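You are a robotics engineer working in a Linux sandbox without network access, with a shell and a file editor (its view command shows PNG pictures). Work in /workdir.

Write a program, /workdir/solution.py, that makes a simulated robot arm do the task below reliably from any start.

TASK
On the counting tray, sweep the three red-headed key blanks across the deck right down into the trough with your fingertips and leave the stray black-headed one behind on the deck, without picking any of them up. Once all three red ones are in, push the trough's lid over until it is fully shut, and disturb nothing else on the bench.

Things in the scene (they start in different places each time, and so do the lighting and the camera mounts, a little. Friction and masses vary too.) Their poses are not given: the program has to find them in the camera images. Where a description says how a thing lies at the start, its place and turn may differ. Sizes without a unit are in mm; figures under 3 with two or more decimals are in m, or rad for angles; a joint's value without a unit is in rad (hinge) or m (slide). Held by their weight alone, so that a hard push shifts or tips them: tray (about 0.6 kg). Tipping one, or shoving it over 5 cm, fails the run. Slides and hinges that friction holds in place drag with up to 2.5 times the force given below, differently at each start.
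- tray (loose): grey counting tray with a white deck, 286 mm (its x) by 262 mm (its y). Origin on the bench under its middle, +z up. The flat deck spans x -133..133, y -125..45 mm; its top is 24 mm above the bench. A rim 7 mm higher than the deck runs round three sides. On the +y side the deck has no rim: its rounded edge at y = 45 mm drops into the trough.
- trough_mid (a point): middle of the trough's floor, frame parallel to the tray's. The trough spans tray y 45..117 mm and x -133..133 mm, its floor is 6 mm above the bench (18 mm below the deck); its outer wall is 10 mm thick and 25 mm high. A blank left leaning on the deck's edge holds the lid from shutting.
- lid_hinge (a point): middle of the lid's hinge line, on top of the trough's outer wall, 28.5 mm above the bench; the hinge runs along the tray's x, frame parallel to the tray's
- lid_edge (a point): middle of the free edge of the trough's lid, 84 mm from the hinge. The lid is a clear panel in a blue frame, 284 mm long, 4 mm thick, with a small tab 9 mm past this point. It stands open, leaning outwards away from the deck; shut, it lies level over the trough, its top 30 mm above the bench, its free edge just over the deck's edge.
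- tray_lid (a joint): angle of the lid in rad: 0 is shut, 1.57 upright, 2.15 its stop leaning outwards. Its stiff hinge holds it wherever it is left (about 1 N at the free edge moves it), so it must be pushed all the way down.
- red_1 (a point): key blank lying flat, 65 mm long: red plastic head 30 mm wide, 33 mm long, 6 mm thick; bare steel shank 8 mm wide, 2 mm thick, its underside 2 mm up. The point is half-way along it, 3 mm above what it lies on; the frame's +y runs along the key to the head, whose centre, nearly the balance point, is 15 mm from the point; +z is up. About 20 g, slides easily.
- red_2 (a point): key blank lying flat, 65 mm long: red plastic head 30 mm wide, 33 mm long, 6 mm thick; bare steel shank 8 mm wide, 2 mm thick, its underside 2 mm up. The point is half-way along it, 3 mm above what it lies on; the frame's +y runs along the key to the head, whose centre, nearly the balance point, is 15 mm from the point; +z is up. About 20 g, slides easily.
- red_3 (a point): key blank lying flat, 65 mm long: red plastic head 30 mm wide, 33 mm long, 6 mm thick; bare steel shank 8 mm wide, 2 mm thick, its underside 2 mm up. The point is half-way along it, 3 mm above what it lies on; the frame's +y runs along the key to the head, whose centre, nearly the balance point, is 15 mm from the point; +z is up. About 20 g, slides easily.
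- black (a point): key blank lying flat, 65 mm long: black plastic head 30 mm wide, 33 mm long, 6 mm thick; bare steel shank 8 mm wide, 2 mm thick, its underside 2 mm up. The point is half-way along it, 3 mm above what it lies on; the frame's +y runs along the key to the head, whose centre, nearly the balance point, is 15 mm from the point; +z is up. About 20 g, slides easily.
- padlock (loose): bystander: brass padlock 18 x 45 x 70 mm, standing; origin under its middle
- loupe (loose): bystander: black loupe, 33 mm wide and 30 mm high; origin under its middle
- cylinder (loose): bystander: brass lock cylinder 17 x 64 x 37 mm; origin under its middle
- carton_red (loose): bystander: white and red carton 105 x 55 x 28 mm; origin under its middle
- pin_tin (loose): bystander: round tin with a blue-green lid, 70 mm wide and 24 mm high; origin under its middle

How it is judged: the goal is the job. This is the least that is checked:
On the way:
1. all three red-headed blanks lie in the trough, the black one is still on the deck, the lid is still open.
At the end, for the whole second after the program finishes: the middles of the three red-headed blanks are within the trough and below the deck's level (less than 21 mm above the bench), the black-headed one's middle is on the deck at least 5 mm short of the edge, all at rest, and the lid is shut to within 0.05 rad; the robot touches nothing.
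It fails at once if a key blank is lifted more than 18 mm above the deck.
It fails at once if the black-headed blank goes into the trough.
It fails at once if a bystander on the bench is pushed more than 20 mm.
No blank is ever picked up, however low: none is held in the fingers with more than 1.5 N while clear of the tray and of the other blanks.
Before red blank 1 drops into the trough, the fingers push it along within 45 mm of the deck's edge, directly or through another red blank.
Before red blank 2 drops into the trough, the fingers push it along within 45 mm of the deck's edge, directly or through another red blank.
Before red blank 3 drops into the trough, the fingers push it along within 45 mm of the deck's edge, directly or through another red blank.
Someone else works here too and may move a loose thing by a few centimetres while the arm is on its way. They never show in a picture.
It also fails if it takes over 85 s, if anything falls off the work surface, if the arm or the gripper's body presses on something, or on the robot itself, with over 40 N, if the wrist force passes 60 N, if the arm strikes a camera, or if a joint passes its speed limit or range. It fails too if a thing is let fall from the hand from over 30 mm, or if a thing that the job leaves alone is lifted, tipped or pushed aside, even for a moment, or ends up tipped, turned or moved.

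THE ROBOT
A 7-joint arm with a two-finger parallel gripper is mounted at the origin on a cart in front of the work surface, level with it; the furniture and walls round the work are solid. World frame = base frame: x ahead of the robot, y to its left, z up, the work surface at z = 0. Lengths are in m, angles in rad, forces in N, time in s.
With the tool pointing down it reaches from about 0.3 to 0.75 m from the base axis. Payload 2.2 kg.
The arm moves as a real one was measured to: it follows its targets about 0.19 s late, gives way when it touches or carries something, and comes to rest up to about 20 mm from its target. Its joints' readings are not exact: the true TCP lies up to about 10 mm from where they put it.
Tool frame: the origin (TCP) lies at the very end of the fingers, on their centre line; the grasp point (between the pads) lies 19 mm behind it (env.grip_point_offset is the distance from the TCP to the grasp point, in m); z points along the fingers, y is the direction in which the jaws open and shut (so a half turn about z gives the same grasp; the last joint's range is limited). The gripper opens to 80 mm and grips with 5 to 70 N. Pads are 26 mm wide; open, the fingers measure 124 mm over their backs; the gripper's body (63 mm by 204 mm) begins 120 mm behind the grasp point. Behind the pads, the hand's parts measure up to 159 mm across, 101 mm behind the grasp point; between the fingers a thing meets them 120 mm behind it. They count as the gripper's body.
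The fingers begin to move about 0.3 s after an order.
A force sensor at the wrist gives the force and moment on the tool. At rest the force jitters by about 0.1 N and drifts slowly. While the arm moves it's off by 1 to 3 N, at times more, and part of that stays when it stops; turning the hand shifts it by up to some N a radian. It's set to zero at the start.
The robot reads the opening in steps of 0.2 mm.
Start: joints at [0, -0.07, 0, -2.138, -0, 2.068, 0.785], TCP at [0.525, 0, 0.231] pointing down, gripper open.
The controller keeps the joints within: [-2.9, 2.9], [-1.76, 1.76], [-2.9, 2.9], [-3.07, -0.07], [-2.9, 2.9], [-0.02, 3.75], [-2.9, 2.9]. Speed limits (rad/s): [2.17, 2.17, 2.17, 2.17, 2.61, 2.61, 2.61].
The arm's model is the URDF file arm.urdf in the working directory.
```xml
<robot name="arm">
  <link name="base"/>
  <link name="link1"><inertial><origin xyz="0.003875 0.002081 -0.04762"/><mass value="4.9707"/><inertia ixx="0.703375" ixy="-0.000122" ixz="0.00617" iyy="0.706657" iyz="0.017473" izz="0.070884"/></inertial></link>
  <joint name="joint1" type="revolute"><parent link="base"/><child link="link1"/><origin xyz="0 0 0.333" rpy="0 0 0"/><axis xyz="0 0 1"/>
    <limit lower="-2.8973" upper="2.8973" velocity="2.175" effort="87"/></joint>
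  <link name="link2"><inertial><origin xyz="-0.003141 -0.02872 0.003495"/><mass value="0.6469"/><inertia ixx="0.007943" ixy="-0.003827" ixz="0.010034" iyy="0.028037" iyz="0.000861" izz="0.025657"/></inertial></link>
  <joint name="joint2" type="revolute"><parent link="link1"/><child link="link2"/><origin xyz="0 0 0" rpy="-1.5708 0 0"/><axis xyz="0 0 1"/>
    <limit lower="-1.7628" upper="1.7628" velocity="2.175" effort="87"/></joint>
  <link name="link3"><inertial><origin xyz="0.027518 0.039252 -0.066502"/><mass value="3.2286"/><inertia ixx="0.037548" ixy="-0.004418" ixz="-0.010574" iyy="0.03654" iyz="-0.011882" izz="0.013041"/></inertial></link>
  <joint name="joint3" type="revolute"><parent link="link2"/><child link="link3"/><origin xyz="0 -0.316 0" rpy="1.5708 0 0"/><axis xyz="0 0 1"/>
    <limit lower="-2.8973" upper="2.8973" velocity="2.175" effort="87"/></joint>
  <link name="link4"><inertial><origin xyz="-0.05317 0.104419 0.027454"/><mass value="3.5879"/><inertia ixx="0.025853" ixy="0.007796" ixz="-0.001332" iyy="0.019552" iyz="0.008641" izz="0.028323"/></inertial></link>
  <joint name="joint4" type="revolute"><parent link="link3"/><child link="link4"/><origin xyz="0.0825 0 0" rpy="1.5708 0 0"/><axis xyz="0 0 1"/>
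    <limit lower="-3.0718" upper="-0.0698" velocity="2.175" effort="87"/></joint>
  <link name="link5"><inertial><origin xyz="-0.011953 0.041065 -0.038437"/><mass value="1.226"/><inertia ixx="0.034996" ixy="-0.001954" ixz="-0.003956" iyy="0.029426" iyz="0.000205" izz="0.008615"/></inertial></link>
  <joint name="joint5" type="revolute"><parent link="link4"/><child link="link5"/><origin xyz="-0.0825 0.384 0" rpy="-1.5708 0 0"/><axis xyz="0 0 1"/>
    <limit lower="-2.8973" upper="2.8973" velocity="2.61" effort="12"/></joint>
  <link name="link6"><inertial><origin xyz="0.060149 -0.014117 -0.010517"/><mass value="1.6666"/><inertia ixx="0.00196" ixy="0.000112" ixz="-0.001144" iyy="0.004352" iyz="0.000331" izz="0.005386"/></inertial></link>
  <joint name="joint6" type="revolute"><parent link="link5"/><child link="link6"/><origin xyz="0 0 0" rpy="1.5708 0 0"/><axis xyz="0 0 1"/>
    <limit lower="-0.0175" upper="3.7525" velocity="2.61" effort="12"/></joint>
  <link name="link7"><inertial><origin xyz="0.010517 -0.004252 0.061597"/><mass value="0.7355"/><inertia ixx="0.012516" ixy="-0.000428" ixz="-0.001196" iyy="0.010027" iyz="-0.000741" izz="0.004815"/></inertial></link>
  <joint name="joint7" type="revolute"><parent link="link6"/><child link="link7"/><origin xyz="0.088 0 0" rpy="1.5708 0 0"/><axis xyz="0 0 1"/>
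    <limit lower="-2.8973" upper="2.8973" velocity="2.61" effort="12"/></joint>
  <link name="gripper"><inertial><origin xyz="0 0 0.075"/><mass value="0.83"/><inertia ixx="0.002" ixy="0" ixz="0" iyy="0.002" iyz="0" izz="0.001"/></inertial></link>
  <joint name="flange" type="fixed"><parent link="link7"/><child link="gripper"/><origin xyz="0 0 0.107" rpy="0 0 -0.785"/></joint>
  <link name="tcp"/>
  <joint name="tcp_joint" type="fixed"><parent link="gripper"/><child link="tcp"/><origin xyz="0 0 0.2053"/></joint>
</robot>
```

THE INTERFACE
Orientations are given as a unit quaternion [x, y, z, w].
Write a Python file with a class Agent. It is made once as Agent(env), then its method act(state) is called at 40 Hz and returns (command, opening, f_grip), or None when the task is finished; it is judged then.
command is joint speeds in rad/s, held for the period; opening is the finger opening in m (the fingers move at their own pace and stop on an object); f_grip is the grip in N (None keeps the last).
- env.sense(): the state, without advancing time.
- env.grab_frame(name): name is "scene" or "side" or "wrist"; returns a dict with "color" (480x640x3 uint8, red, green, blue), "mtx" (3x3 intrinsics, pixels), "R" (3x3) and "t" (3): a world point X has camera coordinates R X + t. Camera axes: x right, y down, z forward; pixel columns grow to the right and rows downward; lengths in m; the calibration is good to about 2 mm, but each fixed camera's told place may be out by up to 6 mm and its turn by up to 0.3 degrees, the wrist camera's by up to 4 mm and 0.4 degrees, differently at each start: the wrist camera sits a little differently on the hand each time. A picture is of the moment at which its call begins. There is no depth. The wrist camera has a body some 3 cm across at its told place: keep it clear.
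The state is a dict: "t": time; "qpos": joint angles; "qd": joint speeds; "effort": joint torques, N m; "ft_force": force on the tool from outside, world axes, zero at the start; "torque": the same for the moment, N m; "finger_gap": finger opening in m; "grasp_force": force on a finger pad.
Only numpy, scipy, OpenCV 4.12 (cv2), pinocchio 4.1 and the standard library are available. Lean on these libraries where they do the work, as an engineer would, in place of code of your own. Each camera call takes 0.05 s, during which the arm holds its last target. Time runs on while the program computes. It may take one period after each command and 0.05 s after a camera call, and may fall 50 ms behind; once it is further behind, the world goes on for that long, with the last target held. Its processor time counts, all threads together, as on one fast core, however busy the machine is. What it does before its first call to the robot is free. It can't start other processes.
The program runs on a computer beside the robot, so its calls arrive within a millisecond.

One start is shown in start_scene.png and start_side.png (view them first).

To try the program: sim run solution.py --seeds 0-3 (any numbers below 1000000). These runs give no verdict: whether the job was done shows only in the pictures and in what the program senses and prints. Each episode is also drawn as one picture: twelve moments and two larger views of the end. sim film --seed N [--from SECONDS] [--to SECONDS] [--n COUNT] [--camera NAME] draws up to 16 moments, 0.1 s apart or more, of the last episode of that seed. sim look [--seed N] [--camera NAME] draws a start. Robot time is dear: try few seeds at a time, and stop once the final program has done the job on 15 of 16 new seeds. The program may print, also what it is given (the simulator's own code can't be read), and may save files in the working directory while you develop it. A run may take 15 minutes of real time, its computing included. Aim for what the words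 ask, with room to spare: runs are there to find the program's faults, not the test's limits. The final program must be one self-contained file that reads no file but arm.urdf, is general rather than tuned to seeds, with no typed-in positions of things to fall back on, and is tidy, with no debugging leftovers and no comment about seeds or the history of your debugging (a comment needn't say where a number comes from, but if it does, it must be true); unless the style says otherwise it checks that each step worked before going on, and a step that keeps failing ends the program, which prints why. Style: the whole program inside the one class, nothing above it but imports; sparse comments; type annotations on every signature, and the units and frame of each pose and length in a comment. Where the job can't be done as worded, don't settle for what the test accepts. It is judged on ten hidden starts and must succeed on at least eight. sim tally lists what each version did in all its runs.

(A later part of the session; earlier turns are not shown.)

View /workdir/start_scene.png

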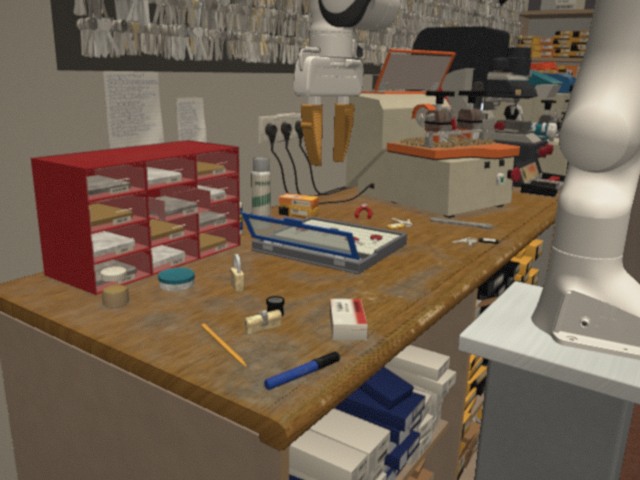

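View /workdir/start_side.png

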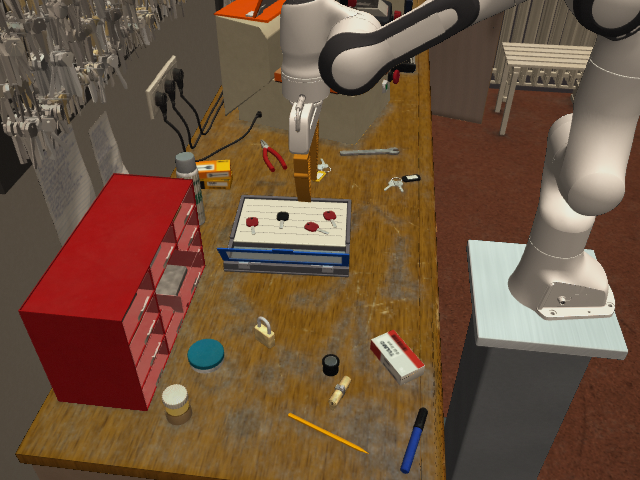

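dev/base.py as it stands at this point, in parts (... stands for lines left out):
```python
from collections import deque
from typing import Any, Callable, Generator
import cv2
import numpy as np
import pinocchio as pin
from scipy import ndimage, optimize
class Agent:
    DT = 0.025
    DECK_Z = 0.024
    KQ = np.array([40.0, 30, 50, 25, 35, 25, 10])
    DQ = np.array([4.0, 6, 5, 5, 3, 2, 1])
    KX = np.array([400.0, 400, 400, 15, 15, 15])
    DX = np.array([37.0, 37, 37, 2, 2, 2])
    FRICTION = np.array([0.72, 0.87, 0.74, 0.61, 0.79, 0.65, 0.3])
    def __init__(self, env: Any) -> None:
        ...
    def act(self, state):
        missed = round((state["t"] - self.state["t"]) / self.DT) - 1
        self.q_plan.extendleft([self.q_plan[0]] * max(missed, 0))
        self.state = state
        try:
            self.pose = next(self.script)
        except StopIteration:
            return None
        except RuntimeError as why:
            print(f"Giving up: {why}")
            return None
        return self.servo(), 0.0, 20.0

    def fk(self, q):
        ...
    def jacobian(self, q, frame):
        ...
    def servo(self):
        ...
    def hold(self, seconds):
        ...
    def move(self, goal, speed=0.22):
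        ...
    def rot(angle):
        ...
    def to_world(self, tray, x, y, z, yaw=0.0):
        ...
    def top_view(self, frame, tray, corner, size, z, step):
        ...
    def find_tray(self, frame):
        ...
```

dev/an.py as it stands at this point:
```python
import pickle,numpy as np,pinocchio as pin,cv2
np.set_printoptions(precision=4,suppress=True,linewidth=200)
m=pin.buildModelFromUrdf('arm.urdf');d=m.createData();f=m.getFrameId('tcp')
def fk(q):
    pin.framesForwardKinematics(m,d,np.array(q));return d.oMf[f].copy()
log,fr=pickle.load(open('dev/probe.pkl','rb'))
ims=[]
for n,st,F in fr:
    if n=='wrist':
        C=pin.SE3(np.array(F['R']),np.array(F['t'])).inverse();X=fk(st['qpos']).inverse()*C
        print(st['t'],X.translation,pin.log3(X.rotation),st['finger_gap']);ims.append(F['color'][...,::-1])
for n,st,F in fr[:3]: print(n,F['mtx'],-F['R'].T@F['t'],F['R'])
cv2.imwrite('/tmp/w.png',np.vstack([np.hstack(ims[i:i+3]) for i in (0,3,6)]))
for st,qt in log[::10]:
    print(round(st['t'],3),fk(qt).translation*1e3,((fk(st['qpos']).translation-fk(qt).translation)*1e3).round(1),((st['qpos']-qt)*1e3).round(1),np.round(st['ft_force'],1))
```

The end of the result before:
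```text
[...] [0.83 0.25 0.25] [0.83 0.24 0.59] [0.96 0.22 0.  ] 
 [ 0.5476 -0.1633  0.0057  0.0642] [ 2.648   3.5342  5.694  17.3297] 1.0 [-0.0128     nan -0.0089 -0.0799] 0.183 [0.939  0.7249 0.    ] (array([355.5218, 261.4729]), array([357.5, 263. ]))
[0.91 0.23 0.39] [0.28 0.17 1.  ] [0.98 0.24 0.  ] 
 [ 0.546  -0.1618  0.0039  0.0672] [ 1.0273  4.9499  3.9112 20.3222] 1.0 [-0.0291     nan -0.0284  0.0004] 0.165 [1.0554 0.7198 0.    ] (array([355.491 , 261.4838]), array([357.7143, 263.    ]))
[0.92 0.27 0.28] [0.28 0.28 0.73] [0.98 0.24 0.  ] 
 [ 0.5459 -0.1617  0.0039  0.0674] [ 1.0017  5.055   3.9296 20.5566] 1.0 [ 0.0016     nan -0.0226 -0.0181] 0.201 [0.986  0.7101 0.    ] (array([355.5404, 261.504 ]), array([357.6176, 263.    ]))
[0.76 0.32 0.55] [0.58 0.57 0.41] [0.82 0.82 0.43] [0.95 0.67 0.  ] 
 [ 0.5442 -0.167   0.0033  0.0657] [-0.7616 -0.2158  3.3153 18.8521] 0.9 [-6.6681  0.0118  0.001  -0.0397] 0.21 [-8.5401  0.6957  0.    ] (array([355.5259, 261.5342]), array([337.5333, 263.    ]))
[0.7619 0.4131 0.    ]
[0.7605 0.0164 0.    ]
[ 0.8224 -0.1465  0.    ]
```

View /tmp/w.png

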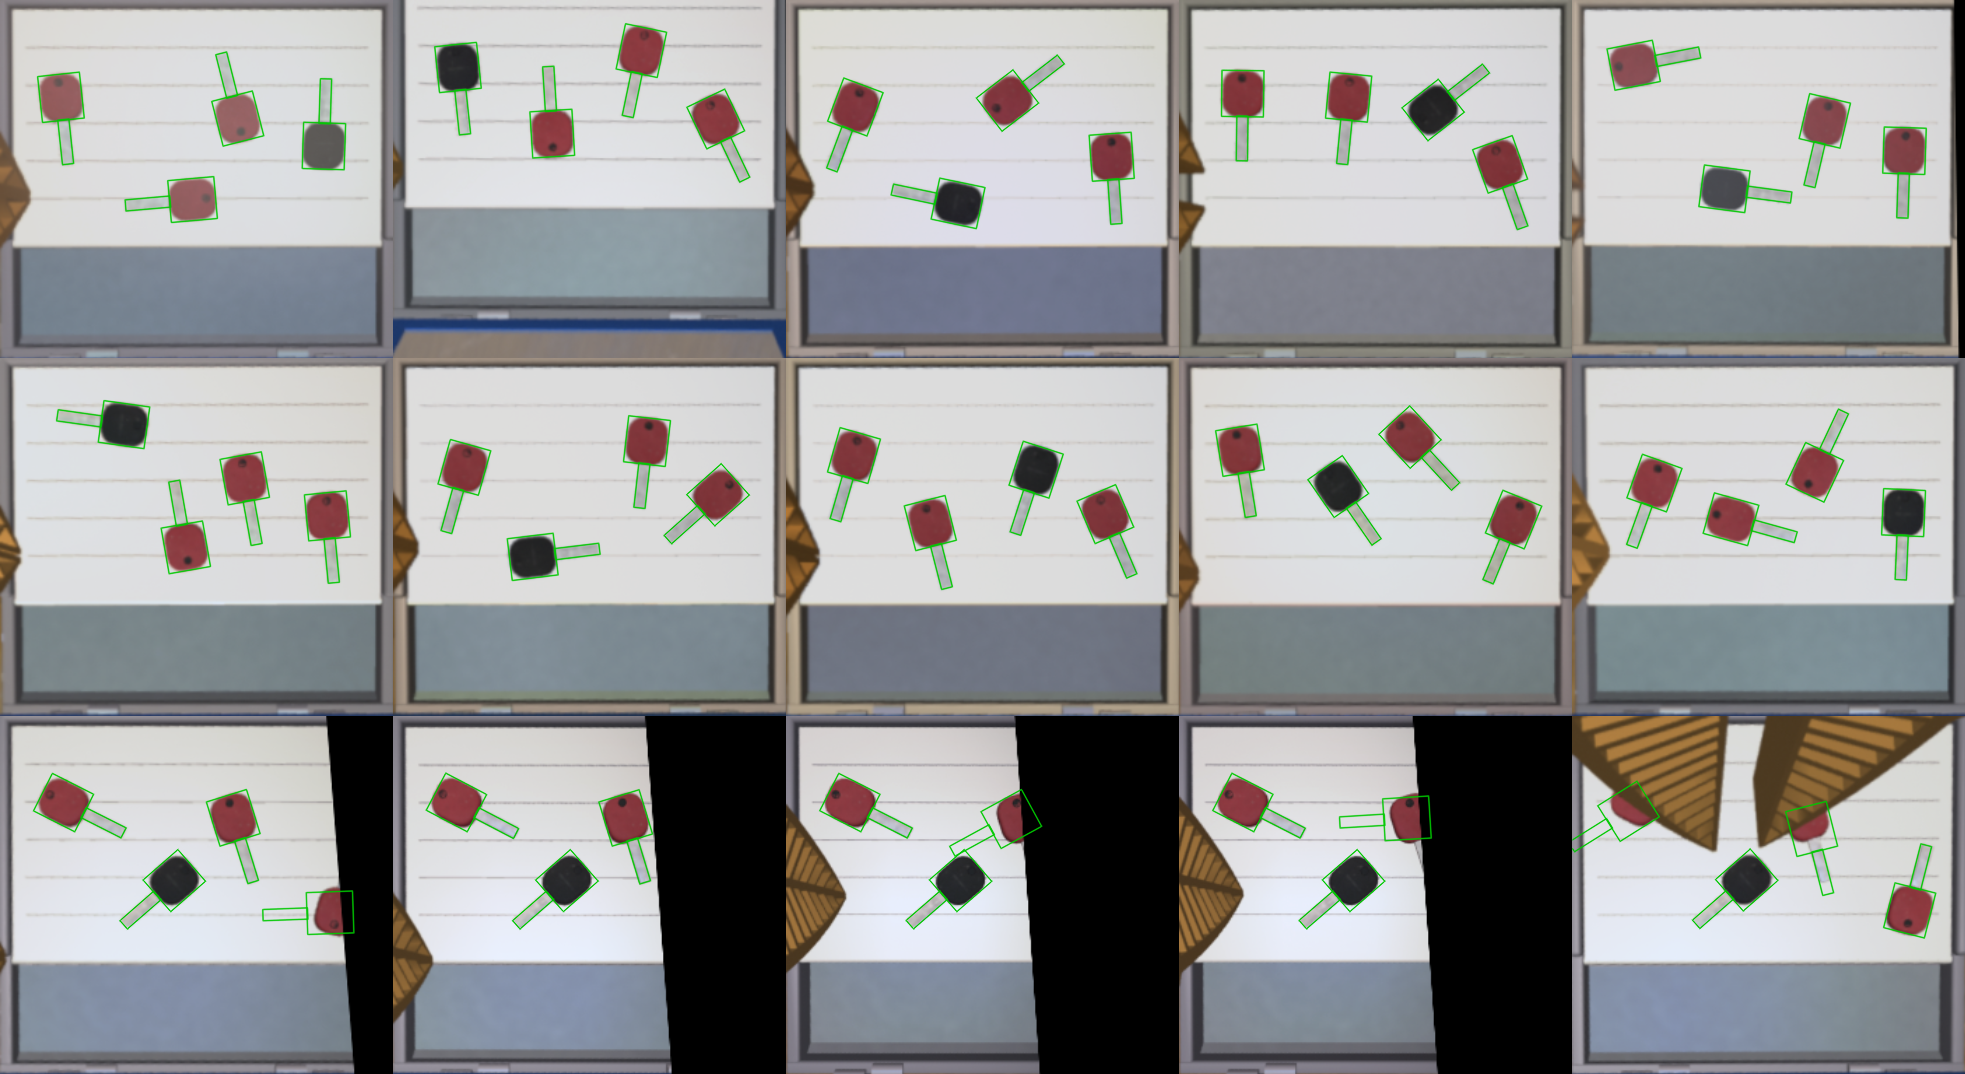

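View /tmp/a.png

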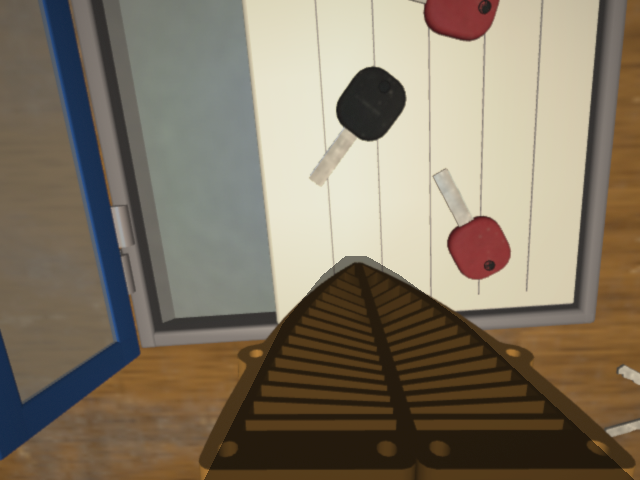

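```bash
cd /workdir; cat > solution.py <<'E'
from collections import deque
from itertools import product
from typing import Any, Generator, Iterator

import cv2
import numpy as np
import pinocchio as pin
from scipy import ndimage, optimize


class Agent:
    """Sweeps the red blanks into the trough with the shut fingertips, then pushes the lid over.

    Lengths are in m, angles in rad, forces in N and times in s.
    pose:  TCP [x, y, z, yaw] in the world frame, fingers pointing down.
    tray:  the tray's origin [x, y, z, yaw] in the world frame.
    blank: [x, y] of the head's centre and the direction from head to shank, in the tray frame.
    path:  rows of TCP [x, y, heading] in the tray frame; heading 0 pushes along the tray's +y.
    The steps of the job are generators that yield one pose per control period.
    """

    DT = 0.025

    # Tray frame, m.
    DECK_Z, DECK_HALF, DECK_BACK, DECK_EDGE = 0.024, 0.133, -0.125, 0.045
    TROUGH_WALL, HINGE_Y, HINGE_Z, LID_TOP = 0.117, 0.122, 0.0285, 0.030
    VIEW_CORNER, VIEW_SIZE, VIEW_STEP = np.array([-0.14, -0.13]), (281, 256), 0.001

    # From the head's centre, m: the face pushed on, for each quarter turn from shank first.
    FACES = (0.0165, 0.015, 0.0485, 0.015)
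    SHANK_TIP = 0.0485
    # Discs that cover a blank, m: distance along it from the head's centre, and radius.
    DISCS = np.array([[0.0, 0.017], [0.022, 0.0045], [0.030, 0.0045], [0.038, 0.0045], [0.045, 0.005]])

    # From the TCP, m: the fingers' back, the gap to a blank on landing, the gap to the deck in a stroke.
    TIP_BACK, RUN_UP, SKIM = 0.0035, 0.007, 0.0012

    # The arm's joint and flange stiffness and damping and its joint friction (SI), from a test move.
    KQ, DQ = np.array([40.0, 30, 50, 25, 35, 25, 10]), np.array([4.0, 6, 5, 5, 3, 2, 1])
    KX, DX = np.array([400.0, 400, 400, 15, 15, 15]), np.array([37.0, 37, 37, 2, 2, 2])
    FRICTION = np.array([0.72, 0.87, 0.74, 0.61, 0.79, 0.65, 0.3])

    def __init__(self, env: Any) -> None:
        self.env = env
        self.model = pin.buildModelFromUrdf("arm.urdf")
        self.data = self.model.createData()
        self.tcp_id = self.model.getFrameId("tcp")
        self.flange_id = self.model.getFrameId("gripper")
        self.state = env.sense()
        self.q_sent = np.array(self.state["qpos"], float)
        self.q_plan = deque([self.q_sent] * 6, maxlen=6)  # newest first
        self.q_trim = np.zeros(7)
        self.pose = np.append(self.tool().translation, 0.0)
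        self.tray = np.zeros(4)
        self.camera_shift: np.ndarray | None = None  # wrist camera frame, m
        self.deck_felt: float | None = None  # world z at which the TCP last met the deck, m
        self.furniture = np.zeros((1, 1), np.float32)
        self.script = self.run()

    def act(self, state: dict) -> tuple[np.ndarray, float, float] | None:
        missed = round((state["t"] - self.state["t"]) / self.DT) - 1
        self.q_plan.extendleft([self.q_plan[0]] * max(missed, 0))
        self.state = state
        try:
            self.pose = next(self.script)
        except StopIteration:
            return None
        except RuntimeError as why:
            print(f"Giving up: {why}")
            return None
        return self.servo(), 0.0, 20.0

    # ---- The job ----

    def run(self) -> Iterator[np.ndarray]:
        side = self.env.grab_frame("side")
        self.tray = self.find_tray(side)
        self.furniture = self.find_furniture(side)
        reds, black = yield from self.survey()
        reds, black = yield from self.sweep_all(reds, black)
        for _ in range(3):
            if (yield from self.shut_lid()):
                print("Done: three red blanks in the trough, the black one on the deck, the lid shut.")
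                return
            yield from self.view_tray()
        raise RuntimeError("the lid will not shut")

    def sweep_all(self, reds: np.ndarray, black: np.ndarray) -> Generator[np.ndarray, None, tuple]:
        flat: list[np.ndarray] = []  # blanks in the trough that a stroke along the edge passed over
        while True:
            on_deck = reds[:, 1] < self.DECK_EDGE - 0.003
            leaning = [
                red
                for red in reds[~on_deck]
                if self.rear(red)[1] < self.DECK_EDGE + 0.001 and not self.match(red, flat, 0.002, 0.06).size
            ]
            if not leaning and not on_deck.any():
                return reds, black
            if self.state["t"] > 66.0:
                raise RuntimeError("the red blanks are not all in the trough and the time is nearly up")
            if leaning:
                target, path = leaning[0], self.plan_nudge(leaning[0], black)
            else:
                target, path = self.plan_sweep(reds, on_deck, black)
            if (yield from self.stroke(target, path, black)) and leaning:
                flat.append(target)
            reds, black = yield from self.survey()

    def view_tray(self) -> Generator[np.ndarray, None, dict]:
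        """Measures the tray from above and returns the wrist picture."""
        for _ in range(4):
            yield from self.move(self.to_world(-0.03, 0.015, 0.30))
            yield from self.hold(0.25)
            while self.state["finger_gap"] > 0.002 and self.state["t"] < 5.0:
                yield self.pose
            frame = self.wrist_frame()
            aimed = self.tray
            self.tray = self.find_tray(frame)
            if self.camera_shift is None:
                self.camera_shift = self.find_camera_shift(frame)
                frame["t"] = frame["t"] + (0.0 if self.camera_shift is None else self.camera_shift)
            self.fit_deck(frame, True)
            if self.fit_deck(frame, True) > 0.6 and abs(self.tray - aimed)[:2].max() < 0.035:
                return frame
        raise RuntimeError("the tray cannot be made out from above")

    def survey(self) -> Generator[np.ndarray, None, tuple]:
        for _ in range(3):
            reds, blacks = self.find_blanks((yield from self.view_tray()))
            if len(reds) == 3 and len(blacks) == 1:
                return reds, blacks[0]
        raise RuntimeError(f"{len(reds)} red and {len(blacks)} black blanks in view, not 3 and 1")

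    def stroke(self, target: np.ndarray, path: np.ndarray, black: np.ndarray) -> Generator[np.ndarray, None, bool]:
        """Looks again from close by, feels for the deck and follows the path. False if it did not push."""
        stand_off = path[0, :2] - self.rot(path[0, 2]) @ [0.035, 0.0]
        yield from self.move(self.to_world(*stand_off, self.DECK_Z + 0.035, path[0, 2]))
        yield from self.hold(0.25)
        frame = self.wrist_frame()
        if not self.tray_in_place(frame):
            return False
        reds, blacks = self.find_blanks(frame)
        seen = self.match(target, reds, 0.007, 0.2)
        if not seen.size or (len(blacks) and np.linalg.norm(blacks[0, :2] - black[:2]) > 0.015):
            print("A blank has moved: looking again.")
            return False
        if target[1] < self.DECK_EDGE - 0.003:
            path = path + np.append(seen[:2] - target[:2], 0.0)

        first = self.deck_felt is None
        expected = self.tray[2] + self.DECK_Z if first else self.deck_felt
        above = self.to_world(*path[0, :2], 0.0, path[0, 2])
        above[2] = expected + 0.011
        yield from self.move(above, 0.12)
        felt = yield from self.press(expected - 0.015, 2.0)
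        landed = felt is not None and felt < expected + (0.004 if first else 0.003)
        if landed:
            self.deck_felt = felt
            poses = np.array([self.to_world(x, y, 0.0, heading) for x, y, heading in path])
            poses[:, 2] = felt + self.SKIM
            yield from self.move(poses[0])
            yield from self.follow(poses, 0.05, 8.0)
            yield from self.hold(0.15)
        else:
            print("The fingers did not land on the deck: looking again.")
            self.deck_felt = None
        back = self.rot(self.pose[3]) @ [0.0, -0.006 if landed else 0.0]
        yield from self.move(self.pose + [*back, 0.0, 0.0])
        yield from self.move(self.pose + [0.0, 0.0, 0.025, 0.0])
        return landed

    def shut_lid(self) -> Generator[np.ndarray, None, bool]:
        """Takes the lid from behind and follows it round its hinge. True if it is shut."""
        radius, behind, low = 0.074, 0.197, 0.089  # tray frame, m
        yield from self.move(self.to_world(0.0, behind, 0.16))
        yield from self.hold(0.25)
        if not self.tray_in_place(self.wrist_frame()):
            return False
        base = self.tray[2] if self.deck_felt is None else self.deck_felt - self.DECK_Z
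        angles = np.linspace(np.pi - np.arcsin((low - self.HINGE_Z) / radius), 0.16, 40)
        arc = np.c_[self.HINGE_Y - radius * np.cos(angles), self.HINGE_Z + radius * np.sin(angles)]
        poses = np.array([self.to_world(0.0, y, z + base - self.tray[2]) for y, z in [(behind, low), *arc]])
        yield from self.move(poses[0])
        yield from self.follow(poses, 0.06, 15.0)
        felt = yield from self.press(base + self.DECK_Z, 7.0)
        yield from self.move(self.pose + [0.0, 0.0, 0.06, 0.0])
        yield from self.hold(0.2)
        if felt is None or abs(felt - base - self.LID_TOP) > 0.003:
            print("The lid was not felt at its shut height.")
            return False
        return self.lid_covers_trough(self.wrist_frame())

    # ---- Planning ----

    def plan_sweep(self, reds: np.ndarray, on_deck: np.ndarray, black: np.ndarray) -> tuple[np.ndarray, np.ndarray]:
        """Picks the red blank and the path that keep best clear of everything else."""
        black_map = self.clearance_map([black])
        sunk_map = self.clearance_map(reds[~on_deck])
        plans = []
        for i in np.flatnonzero(on_deck):
            red_map = self.clearance_map(reds[on_deck & (np.arange(len(reds)) != i)])
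            for face in range(4):
                heading = self.wrap(reds[i, 2] + (face - 1) * np.pi / 2)
                if abs(heading) < 1.9:
                    cost, path = self.plan_face(reds[i], face, heading, black_map, red_map, sunk_map)
                    plans.append((cost, reds[i], path))
        return min(plans, key=lambda plan: plan[0])[1:]

    def plan_face(
        self, red: np.ndarray, face: int, start: float, black_map: np.ndarray, red_map: np.ndarray, sunk_map: np.ndarray
    ) -> tuple[float, np.ndarray]:
        """Scores turn-straight-turn-straight paths for a blank that stays square to the fingers."""
        # Steering about a point just ahead of the balance point keeps the face flat on the fingers.
        lead, radius = (0.003, 0.06) if face == 2 else (0.008, 0.025)  # m
        step = 0.004  # m
        options = product(np.arange(-1.2, 1.21, 0.15), (0.0, 0.015, 0.03, 0.05), np.arange(-0.6, 0.61, 0.15))
        middle, straight, last = np.array(list(options)).T[..., None]
        way = np.arange(60) * step - 0.004
        first_turn = abs(middle - start) * radius
        heading = start + np.sign(middle - start) * np.clip(way, 0, first_turn) / radius
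        heading += np.sign(last - middle) * np.clip((way - first_turn - straight) / radius, 0, abs(last - middle))

        # Points are complex numbers x + iy in the tray frame, m.
        ahead = 1j * np.exp(1j * heading)
        travel = (np.cumsum(ahead, axis=1) - (ahead + ahead[:, :1]) / 2) * step
        head = complex(*red[:2]) + travel + lead * (ahead[:, :1] - ahead)
        tip = head - (self.FACES[face] + self.TIP_BACK) * ahead
        tip[:, 0] -= self.RUN_UP * ahead[:, 0]
        short = self.DECK_EDGE + 0.004 + 0.01 * abs(np.sin(heading)) - tip.imag
        end = (short < 0).argmax(axis=1)
        live = np.arange(way.size) <= end[:, None]
        shank = ahead * (-1j) ** face
        blank = head[..., None] + shank[..., None] * self.DISCS[:, 0]
        fingers = tip[..., None] - 1j * ahead[..., None] * np.array([-0.01, 0.0, 0.01])
        both = np.dstack([blank, fingers])
        radii = np.r_[self.DISCS[:, 1], [0.0045] * 3]
        rim = np.minimum(self.DECK_HALF - abs(both.real), both.imag - self.DECK_BACK) - radii

        def crowding(gaps: np.ndarray, margin: float) -> np.ndarray:
            depth = np.maximum(1 - gaps.min(axis=2) / margin, 0) ** 2 * live
            return depth.max(axis=1) + depth.sum(axis=1) / 10

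        rows = np.arange(len(end))
        tipping = (head.imag > self.DECK_EDGE - 0.012).argmax(axis=1)
        cost = (
            10 * crowding(self.look_up(black_map, both) - radii, 0.018 if face == 2 else 0.012)
            + 3 * crowding(self.look_up(red_map, both) - radii, 0.008)
            + 0.5 * crowding(self.look_up(sunk_map, blank) - radii[:5], 0.012)
            + 2 * crowding(rim[..., :5], 0.008)
            + 10 * crowding(rim[..., 5:], 0.005)
            + 30 * crowding(self.hand_clearance(tip, ahead), 0.025)
            + 0.7 * (abs(np.diff(heading, axis=1)) * live[:, 1:]).sum(axis=1)
            + 10 * abs(heading[rows, end] - heading[rows, tipping])
            + 3 * heading[rows, end] ** 2
            + 5 * step * end
            + (2.0 if face == 2 else 8 * np.maximum(0.1 - shank[rows, tipping].imag, 0))
            + 1e6 * (end == 0)
        )
        best = cost.argmin()
        path = np.c_[tip[best].real, tip[best].imag, heading[best]][: end[best] + 1]
        before, after = short[best, end[best] - 1 : end[best] + 1]
        path[-1] = path[-2] + (path[-1] - path[-2]) * before / (before - after)
        return cost[best], path

    def plan_nudge(self, red: np.ndarray, black: np.ndarray) -> np.ndarray:
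        """A short straight stroke that pushes a leaning blank off the deck's edge."""
        x, y = self.rear(red)
        lanes = np.clip(x + np.array([0.0, -0.004, 0.004, -0.008, 0.008]), -0.115, 0.115)
        fingers = lanes[:, None] + np.array([-0.01, 0.0, 0.01]) + 1j * (y - 0.015)
        lane = lanes[np.minimum(self.look_up(self.clearance_map([black]), fingers).min(axis=1), 0.01).argmax()]
        return np.array([[lane, y - 0.015, 0.0], [lane, self.DECK_EDGE + 0.007, 0.0]])

    def rear(self, blank: np.ndarray) -> np.ndarray:
        """The blank's point furthest towards the back of the deck: tray [x, y], m."""
        shank_tip = blank[:2] + self.rot(blank[2]) @ [self.SHANK_TIP, 0.0]
        return min(shank_tip, blank[:2] - [0.0, 0.012], key=lambda point: point[1])

    def clearance_map(self, blanks: Any) -> np.ndarray:
        """Distance to the nearest of the blanks, m, on the grid of the tray's top view."""
        free = np.ones(self.VIEW_SIZE[::-1], np.uint8)
        for blank, (along, radius) in product(blanks, self.DISCS):
            centre = (blank[:2] + self.rot(blank[2]) @ [along, 0.0] - self.VIEW_CORNER) / self.VIEW_STEP
            cv2.circle(free, centre.round().astype(int), round(radius / self.VIEW_STEP), 0, -1)
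        return np.minimum(cv2.distanceTransform(free, cv2.DIST_L2, 5), 1000) * self.VIEW_STEP

    def look_up(self, grid: np.ndarray, points: np.ndarray, corner: Any = VIEW_CORNER, step: float = VIEW_STEP) -> np.ndarray:
        cols = np.clip(((points.real - corner[0]) / step + 0.5).astype(int), 0, grid.shape[1] - 1)
        rows = np.clip(((points.imag - corner[1]) / step + 0.5).astype(int), 0, grid.shape[0] - 1)
        return grid[rows, cols]

    def hand_clearance(self, tip: np.ndarray, ahead: np.ndarray) -> np.ndarray:
        """Level distance from the furniture, m, of the wrist camera and of the gripper body's two ends."""
        parts = np.array([0.016 - 0.071j, 0.08, -0.08])  # from the TCP: ahead + i left, m
        world = complex(*self.tray[:2]) + np.exp(1j * self.tray[3]) * (tip[..., None] + ahead[..., None] * parts)
        return self.look_up(self.furniture, world, self.BENCH_CORNER, self.BENCH_STEP) - [0.02, 0.035, 0.035]

    # ---- Vision ----

    # The stretch of bench that the arm can reach, world frame, m.
    BENCH_CORNER, BENCH_SIZE, BENCH_STEP = np.array([0.24, -0.6]), (240, 400), 0.003

    def wrist_frame(self) -> dict:
        """A wrist picture with the tool's pose and a mask of what the fingers leave clear."""
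        tool = self.fk(self.env.sense()["qpos"])
        frame = dict(self.env.grab_frame("wrist"), tool=tool)
        if self.camera_shift is not None:
            frame["t"] = frame["t"] + self.camera_shift
        # One finger's outline, tool frame, m.
        edge = np.array([[0.015, 0.005, 0.002], [0.015, 0.017, -0.025], [0.015, 0.029, -0.07], [0.015, 0.038, -0.13]])
        outline = np.vstack([edge, edge[::-1] * [1, -1, 1]]) @ tool.rotation.T + tool.translation
        clear = np.ones(frame["color"].shape[:2], np.uint8)
        frame["clear"] = cv2.fillPoly(clear, [self.project(frame, outline).round().astype(np.int32)], 0)
        return frame

    def find_camera_shift(self, frame: dict) -> np.ndarray | None:
        """The wrist camera's mounting error (camera frame, m), from where the fingertip shows on the deck."""
        corner = frame["tool"].act(np.array([0.013, 0.0, 0.0]))
        told = self.project(frame, corner)
        left, top = (told - [30, 22]).round().astype(int)
        patch = frame["color"][top : top + 40, left : left + 60].astype(np.float32)
        _, green, blue = (patch / np.percentile(patch[:10], 75, axis=(0, 1))).transpose(2, 0, 1)
        finger = (green < 0.65) & (blue < 0.8 * green)
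        if not finger.any():
            return None
        labels, _ = ndimage.label(finger)
        rows, cols = np.nonzero(labels == np.bincount(labels[finger]).argmax())
        tip = np.array([cols[rows <= rows.min() + 2].mean() + left, rows.min() + top])
        shift = np.append(tip - told, 0.0) * (frame["R"] @ corner + frame["t"])[2] / frame["mtx"][0, 0]
        return shift if np.linalg.norm(shift) < 0.006 else None

    def bench_view(self, frame: dict, z: float) -> np.ndarray:
        return self.rectify(frame, frame["color"], np.r_[self.BENCH_CORNER, z, 0.0], self.BENCH_SIZE, self.BENCH_STEP)

    def tray_view(self, frame: dict, image: np.ndarray, z: float) -> np.ndarray:
        return self.rectify(frame, image, self.to_world(*self.VIEW_CORNER, z), self.VIEW_SIZE, self.VIEW_STEP)

    def find_tray(self, frame: dict) -> np.ndarray:
        """Rough tray pose from the largest white patch; the trough is on the side of the blue lid."""
        top = self.bench_view(frame, self.DECK_Z)
        light = top[..., 1]
        white = (light > 0.8 * np.percentile(cv2.blur(light, (11, 11)), 98.5)).astype(np.uint8)
        white = cv2.morphologyEx(white, cv2.MORPH_OPEN, np.ones((3, 3)))
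        outlines, _ = cv2.findContours(white, cv2.RETR_EXTERNAL, cv2.CHAIN_APPROX_SIMPLE)
        deck = max(outlines, key=cv2.contourArea, default=None)
        if deck is None or cv2.contourArea(deck) * self.BENCH_STEP**2 < 0.015:
            raise RuntimeError("the tray's deck is not in view")
        centre, (width, height), degrees = cv2.minAreaRect(deck)
        yaw = np.radians(degrees + (90 if height > width else 0))
        blue = (np.argwhere(self.is_blue(top))[:, ::-1] - centre) * self.BENCH_STEP @ self.rot(yaw)
        if np.sign(blue[np.linalg.norm(blue, axis=1) < 0.25, 1]).sum() < 0:
            yaw += np.pi
        middle = self.BENCH_CORNER + self.BENCH_STEP * np.array(centre)
        origin = middle - self.rot(yaw) @ [0.0, (self.DECK_BACK + self.DECK_EDGE) / 2]
        return np.r_[origin, 0.0, self.wrap(yaw)]

    def find_furniture(self, frame: dict) -> np.ndarray:
        """Signed distance, m, from the bench that the red drawer cabinet stands on or hides."""
        red, green, blue = self.bench_view(frame, 0.0).astype(np.float32).transpose(2, 0, 1)
        mask = ((red > 1.5 * green) & (green - blue < 0.25 * (red - green))).astype(np.uint8)
        mask = cv2.morphologyEx(mask, cv2.MORPH_CLOSE, np.ones((3, 3)))
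        outlines, _ = cv2.findContours(mask, cv2.RETR_EXTERNAL, cv2.CHAIN_APPROX_SIMPLE)
        large = [outline for outline in outlines if cv2.contourArea(outline) * self.BENCH_STEP**2 > 0.005]
        free = np.ones_like(mask)
        if large:
            cv2.fillConvexPoly(free, cv2.convexHull(np.vstack(large)), 0)
        outside, inside = (cv2.distanceTransform(side, cv2.DIST_L2, 5) for side in (free, 1 - free))
        return np.minimum(outside - inside, 1000) * self.BENCH_STEP

    def fit_deck(self, frame: dict, free_height: bool) -> float:
        """Refines self.tray on the deck's outline; returns the share of the visible outline that fits."""
        along = np.linspace(0.05, 0.95, 30)[:, None]
        xs, ys = self.DECK_HALF * np.array([-1, 1, 1, -1]), np.repeat([self.DECK_BACK, self.DECK_EDGE], 2)
        corners = np.c_[xs, ys]
        points = np.vstack([a + along * (b - a) for a, b in zip(corners, np.roll(corners, -1, axis=0))])
        normals = np.repeat([[0, -1], [1, 0], [0, 1], [-1, 0]], len(along), axis=0)
        offsets = np.arange(-0.009, 0.0091, 0.0005)
        tray, deck_z = self.tray, self.tray[2] + self.DECK_Z
        probes = (points[:, None] + normals[:, None] * offsets[:, None]) @ self.rot(tray[3]).T + tray[:2]
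        pixels = self.project(frame, np.dstack([probes, np.full(probes.shape[:2], deck_z)]))
        light = self.sample(frame["color"][..., 1].astype(np.float32), pixels)
        seen = self.sample(frame["clear"], pixels).all(axis=1)
        drop = np.maximum(-ndimage.gaussian_filter1d(light, 1.5, axis=1, order=1), 0)
        drop *= drop > 0.6 * drop.max(axis=1, keepdims=True)
        shift = drop @ offsets / (drop.sum(axis=1) + 1e-6)
        inner = light[:, :4].mean(axis=1)
        good = seen & (inner > 0.7 * np.percentile(inner, 95)) & (light.min(axis=1) < 0.8 * inner)
        found = (points + normals * shift[:, None]) @ self.rot(tray[3]).T + tray[:2]
        camera = -frame["R"].T @ frame["t"]

        def gaps(change: np.ndarray) -> np.ndarray:
            moved = tray + change
            on_deck = camera[:2] + (found - camera[:2]) * (1 - change[2] / (camera[2] - deck_z))
            return (((on_deck - moved[:2]) @ self.rot(moved[3]) - points) * normals).sum(axis=1)[good]

        prior = np.array([0.05, 0.05, 0.02 if free_height else 5.0, 0.01])
        fit = optimize.least_squares(lambda c: np.r_[gaps(c), prior * c], np.zeros(4), loss="soft_l1", f_scale=0.0005)
        self.tray = tray + fit.x
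        return (abs(gaps(fit.x)) < 0.002).sum() / max(seen.sum(), 1)

    def tray_in_place(self, frame: dict) -> bool:
        before = self.tray
        if self.fit_deck(frame, False) > 0.6 and np.linalg.norm((self.tray - before)[:2]) < 0.008:
            return True
        print("The tray has moved: looking again.")
        self.tray = before
        return False

    def find_blanks(self, frame: dict) -> tuple[np.ndarray, np.ndarray]:
        """The red blanks and the black one, as far as they are in view."""
        z = self.DECK_Z + 0.004
        top = self.tray_view(frame, frame["color"], z).astype(np.float32)
        ys, xs = np.indices(top.shape[:2]) * self.VIEW_STEP + self.VIEW_CORNER[::-1, None, None]
        inside = self.tray_view(frame, frame["clear"], z) > 0
        inside &= (abs(xs) < self.DECK_HALF) & (ys > self.DECK_BACK) & (ys < self.TROUGH_WALL + 0.002)
        deck = inside & (ys < self.DECK_EDGE - 0.002)
        top /= np.median(top[deck], axis=0)
        red, green, blue = top.transpose(2, 0, 1)
        reddish = inside & (red > 1.3 * green) & (red - green > 0.08) & (green - blue < 0.3 * (red - green))
        dark = deck & (top.max(axis=2) < 0.62) & (red - green < 0.08)
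        disc = cv2.getStructuringElement(cv2.MORPH_ELLIPSE, (29, 29)).astype(np.float32)

        def heads(mask: np.ndarray, count: int, has_hole: bool) -> np.ndarray:
            mask = ndimage.binary_fill_holes(mask).astype(np.float32)
            blanks = []
            for _ in range(count):
                cover = cv2.filter2D(mask, -1, disc / disc.sum(), borderType=cv2.BORDER_CONSTANT)
                if cover.max() < (0.3 if has_hole else 0.7):
                    break
                near = (np.hypot(xs - xs.flat[cover.argmax()], ys - ys.flat[cover.argmax()]) < 0.0205) & (mask > 0)
                head = np.array([xs[near].mean(), ys[near].mean()])
                blanks.append([*head, self.shank_angle(top, (head - self.VIEW_CORNER) / self.VIEW_STEP, has_hole)])
                mask[near] = 0
            return np.array(blanks).reshape(-1, 3)

        return heads(reddish, 3, True), heads(dark, 1, False)

    def shank_angle(self, top: np.ndarray, head: np.ndarray, has_hole: bool) -> float:
        """Direction of the strip that stands out from both its sides. Lengths are top-view pixels (mm)."""
        angles = np.radians(np.arange(360.0))
        ahead = np.c_[np.cos(angles), np.sin(angles)][:, None, None]
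        reach = np.arange(20, 47, 2.0)[:, None, None]
        across = np.array([-7.5, -5.5, -2.7, -1, 1, 2.7, 5.5, 7.5])[:, None]
        strip = self.sample(top, head + ahead * reach + ahead[..., ::-1] * [-1, 1] * across)
        middle = strip[:, :, 2:6].mean(axis=2)
        one, other = middle - strip[:, :, :2].mean(axis=2), middle - strip[:, :, 6:].mean(axis=2)
        ridge = np.minimum(np.linalg.norm(one, axis=2), np.linalg.norm(other, axis=2)) * ((one * other).sum(axis=2) > 0)
        score = rough = np.tanh(ridge / 0.15).mean(axis=1)
        if has_hole:
            ring = self.sample(top[..., 0], head - ahead[:, 0] * np.array([[9.0], [10], [11]])).mean(axis=1)
            rough = score + 2 * ndimage.gaussian_filter1d(np.clip(1 - ring / np.median(ring), 0, 1), 8, mode="wrap")
        window = rough.argmax() + np.arange(-12, 13)
        weight = np.maximum(score[window % 360] - 0.6 * score[window % 360].max(), 0) + 1e-9
        return self.wrap(np.radians(weight @ window / weight.sum()))

    def lid_covers_trough(self, frame: dict) -> bool:
        """True if the lid's blue frame runs along the deck's edge."""
        blue = self.is_blue(self.tray_view(frame, frame["color"], self.LID_TOP))
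        clear = self.tray_view(frame, frame["clear"], self.LID_TOP) > 0
        row = round((self.DECK_EDGE - self.VIEW_CORNER[1]) / self.VIEW_STEP)
        band = slice(row - 12, row + 12)
        return blue[band].any(axis=0)[clear[band].all(axis=0)].mean() > 0.8

    def match(self, blank: np.ndarray, others: Any, distance: float, angle: float) -> np.ndarray:
        """The one of the others that lies as the blank does, or an empty array."""
        for other in others:
            if np.linalg.norm(other[:2] - blank[:2]) < distance and abs(self.wrap(other[2] - blank[2])) < angle:
                return other
        return np.empty(0)

    @staticmethod
    def is_blue(image: np.ndarray) -> np.ndarray:
        red, green, blue = image.astype(np.float32).transpose(2, 0, 1)
        return (blue > 1.4 * red + 5) & (blue > 1.15 * green)

    def rectify(self, frame: dict, image: np.ndarray, corner: np.ndarray, size: tuple, step: float) -> np.ndarray:
        """The image on a level grid with its first pixel at the corner, a world [x, y, z, yaw]."""
        axes = np.vstack([self.rot(corner[3]) * step, [0, 0]])
        to_image = frame["mtx"] @ np.c_[frame["R"] @ axes, frame["R"] @ corner[:3] + frame["t"]]
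        return cv2.warpPerspective(image, to_image, size, flags=cv2.INTER_LINEAR | cv2.WARP_INVERSE_MAP)

    @staticmethod
    def project(frame: dict, points: np.ndarray) -> np.ndarray:
        pixels = (points @ frame["R"].T + frame["t"]) @ frame["mtx"].T
        return pixels[..., :2] / pixels[..., 2:]

    @staticmethod
    def sample(image: np.ndarray, pixels: np.ndarray) -> np.ndarray:
        grid = pixels.reshape(len(pixels), -1, 2).astype(np.float32)
        return cv2.remap(image, grid, None, cv2.INTER_LINEAR).reshape(pixels.shape[:-1] + image.shape[2:])

    # ---- Motion ----

    def hold(self, seconds: float) -> Iterator[np.ndarray]:
        for _ in range(round(seconds / self.DT)):
            yield self.pose

    def move(self, goal: np.ndarray, speed: float = 0.25) -> Iterator[np.ndarray]:
        start, span = self.pose, goal - self.pose
        seconds = 0.35 + max(np.linalg.norm(span[:3]) / speed, abs(span[3]) / 0.9)
        for u in np.linspace(0, 1, round(seconds / self.DT) + 1)[1:]:
            yield start + span * u**3 * (10 - 15 * u + 6 * u * u)

    def follow(self, poses: np.ndarray, speed: float, max_force: float) -> Iterator[np.ndarray]:
        """Runs through the poses at an even pace, stopping short if the force rises by max_force."""
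        length = np.r_[0, np.cumsum(np.linalg.norm(np.diff(poses, axis=0) * [1, 1, 1, 0.05], axis=1))]
        way = np.arange(-10, length[-1] / (speed * self.DT) + 10) * speed * self.DT
        even = np.column_stack([np.interp(way, length, column) for column in poses.T])
        rest = self.force()
        for pose in ndimage.gaussian_filter1d(even, 3.5, axis=0, mode="nearest"):
            if np.linalg.norm(self.force() - rest) > max_force:
                print("The fingers met something hard: stopping short.")
                return
            yield pose

    def press(self, lowest: float, force: float) -> Generator[np.ndarray, None, float | None]:
        """Sinks until the fingers bear the force; returns the TCP's world z there, or None below lowest."""
        yield from self.hold(0.15)
        readings = deque([self.force()[2]] * 2, maxlen=2)
        rest = min(readings[0], 2.0)
        while self.tool().translation[2] > lowest and self.pose[2] > lowest - 0.015:
            yield self.pose - [0.0, 0.0, 0.014 * self.DT, 0.0]
            readings.append(self.force()[2])
            if min(readings) > rest + force:
                return self.tool().translation[2]
        return None

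    def servo(self) -> np.ndarray:
        """Joint speeds that lead the soft arm along self.pose, 0.1 s behind it."""
        q = self.q_plan[0]
        turn = pin.rpy.rpyToMatrix(np.pi, 0.0, self.pose[3])
        for _ in range(2):
            now = self.fk(q)
            miss = np.r_[self.pose[:3] - now.translation, pin.log3(turn @ now.rotation.T)]
            q = q + np.linalg.pinv(self.jacobian(q, self.tcp_id)) @ miss
        plan = self.q_plan
        plan.appendleft(q)
        speed = (q - plan[1]) / self.DT
        accel = (q - 2 * plan[1] + plan[2]) / self.DT**2
        jac = self.jacobian(q, self.flange_id)
        stiffness = np.diag(self.KQ) + jac.T * self.KX @ jac
        damping = np.diag(self.DQ) + jac.T * self.DX @ jac
        torque = pin.crba(self.model, self.data, q) @ accel + damping @ speed + self.FRICTION * np.tanh(speed / 0.003)
        error = plan[4] - self.state["qpos"]
        speed_error = (plan[3] - plan[5]) / (2 * self.DT) - self.state["qd"]
        self.q_trim = np.clip(self.q_trim + 4.0 * self.DT * error, -0.05, 0.05)
        target = q + np.linalg.solve(stiffness, torque) + 0.8 * error + 0.08 * speed_error + self.q_trim
        command = np.clip((target - self.q_sent) / self.DT, -1.8, 1.8)
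        self.q_sent = self.q_sent + command * self.DT
        return command

    def force(self) -> np.ndarray:
        return np.array(self.state["ft_force"], float)

    def tool(self) -> pin.SE3:
        return self.fk(self.state["qpos"])

    def fk(self, q: np.ndarray) -> pin.SE3:
        pin.framesForwardKinematics(self.model, self.data, np.asarray(q, float))
        return self.data.oMf[self.tcp_id].copy()

    def jacobian(self, q: np.ndarray, frame_id: int) -> np.ndarray:
        return pin.computeFrameJacobian(self.model, self.data, q, frame_id, pin.LOCAL_WORLD_ALIGNED)

    def to_world(self, x: float, y: float, z: float, heading: float = 0.0) -> np.ndarray:
        """The pose of a point and heading given in the tray frame."""
        return self.tray + np.r_[self.rot(self.tray[3]) @ [x, y], z, heading]

    @staticmethod
    def rot(angle: float) -> np.ndarray:
        return np.array([[np.cos(angle), -np.sin(angle)], [np.sin(angle), np.cos(angle)]])

    @staticmethod
    def wrap(angle: float) -> float:
        return (angle + np.pi) % (2 * np.pi) - np.pi
E
cat > dev/t3.py <<'E'
import pickle,glob,time,sys
sys.path.insert(0,'.')
from solution import *
np.set_printoptions(precision=4,suppress=True,linewidth=200)
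class Env:
    def sense(s): return s.st
    def grab_frame(s,n): return s.w
def draw(im,k,col,S=1.4):
    for c,wh in ((0,(33,30)),(32,(32,8))):
        p=(k[:2]*1e3+[140,130]+c*np.array([np.cos(k[2]),np.sin(k[2])])+.5)*S-.5
        cv2.polylines(im,[(cv2.boxPoints((tuple(p),(wh[0]*S,wh[1]*S),np.degrees(k[2])))*8).astype(np.int32)],True,col,1,cv2.LINE_AA,3)
def drawpath(im,path,col,S=1.4):
    for x,y,h in path:
        p=np.array([x,y])*1e3+[140,130];d=13*np.array([np.cos(h),np.sin(h)])
        cv2.line(im,((p-d)*S).astype(int),((p+d)*S).astype(int),col,1,cv2.LINE_AA)
if __name__=='__main__':
  out=[];fu=[]
  for f in sorted(glob.glob('dev/ov_*')):
    s,tray,w,st=pickle.load(open(f,'rb'));E=Env();E.st=st;E.w=w;A=Agent(E)
    t0=A.find_tray(s);A.furniture=A.find_furniture(s);F=A.wrist_frame();A.tray=A.find_tray(F);t1=A.tray
    A.fit_deck(F,True);print(A.fit_deck(F,True),A.tray,(t0-A.tray)*1e3,(t1-A.tray)*1e3)
    b=A.bench_view(s,0)[...,::-1].copy();b[abs(A.furniture)<.004]=255;fu.append(b)
    R,B=A.find_blanks(F);im=cv2.resize(A.tray_view(F,F['color'],.028)[...,::-1],None,fx=1.4,fy=1.4)
    on=np.ones(3,bool)
    for col in ((0,160,0),(255,0,0),(255,0,255)):
        T=time.process_time();k,path=A.plan_sweep(R,on,B[0]);drawpath(im,path,col)
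        i=np.argmin(np.linalg.norm(R-k,axis=1));h=path[-1,2];d=np.linalg.norm(path[0,:2]-k[:2])-.007
        R[i]=[*(path[-1,:2]+d*np.array([-np.sin(h),np.cos(h)])),k[2]+h-path[0,2]];on[i]=False;draw(im,R[i],col)
    print(time.process_time()-T)
    out.append(im)
  cv2.imwrite('/tmp/w.png',np.vstack([np.hstack(out[i:i+5]) for i in (0,5)]+[cv2.resize(np.hstack(fu),(1965,327))]))
E
python3 dev/t3.py
```

View /tmp/w.png

```text
1.0 [ 0.4927 -0.1094  0.0036  0.2804] [ -0.2715  10.9406  -3.6064 -11.2222] [ 0.4746 -0.4328 -3.6064 -2.09  ]
0.17775944
1.0 [ 0.5161 -0.226   0.0065 -0.282 ] [-2.1463 30.6725 -6.5246 -0.5276] [-1.0383 -0.6632 -6.5246 -1.7669]
0.19469288600000034
1.0 [ 0.5291 -0.1105  0.0058  0.1793] [-1.4972  8.8151 -5.7951 -7.9677] [ 0.0478 -0.9528 -5.7951  0.5067]
0.112054616
1.0 [ 0.5387  0.0124  0.0067 -0.1872] [-3.2515 14.5158 -6.6814 -0.436 ] [ 0.2782 -1.0396 -6.6814 -3.9807]
0.19522507599999983
1.0 [ 0.546   0.0174  0.0087 -0.2687] [-9.7655 18.4343 -8.6614 -2.2449] [-1.6451 -1.2393 -8.6614  2.4499]
0.17678155699999998
1.0 [ 0.5479 -0.1392  0.0094 -0.2248] [ 0.5943 21.4147 -9.3574  0.606 ] [-0.179  -1.9097 -9.3574 -1.9581]
0.19126962500000033
1.0 [ 0.5698 -0.1298  0.004   0.1045] [ -4.1903  13.5412  -4.0075 -13.7942] [ 0.518  -0.4057 -4.0075 -2.2473]
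0.1899858140000017
1.0 [ 0.5708 -0.1435  0.0042 -0.1235] [-3.7909 22.6644 -4.1608 -7.3591] [ 0.3748 -0.8015 -4.1608 -3.5045]
0.2753892190000009
1.0 [ 0.5671 -0.198   0.002  -0.2015] [  1.0932  25.2034  -2.03   -12.5533] [ 0.1321 -0.2198 -2.03   -2.5107]
0.12807074700000065
1.0 [ 0.5755 -0.1563  0.0057 -0.2753] [15.2519 17.3425 -5.7022 -3.0062] [ 0.1387 -1.0537 -5.7022 -3.0062]
0.12122599799999989
```

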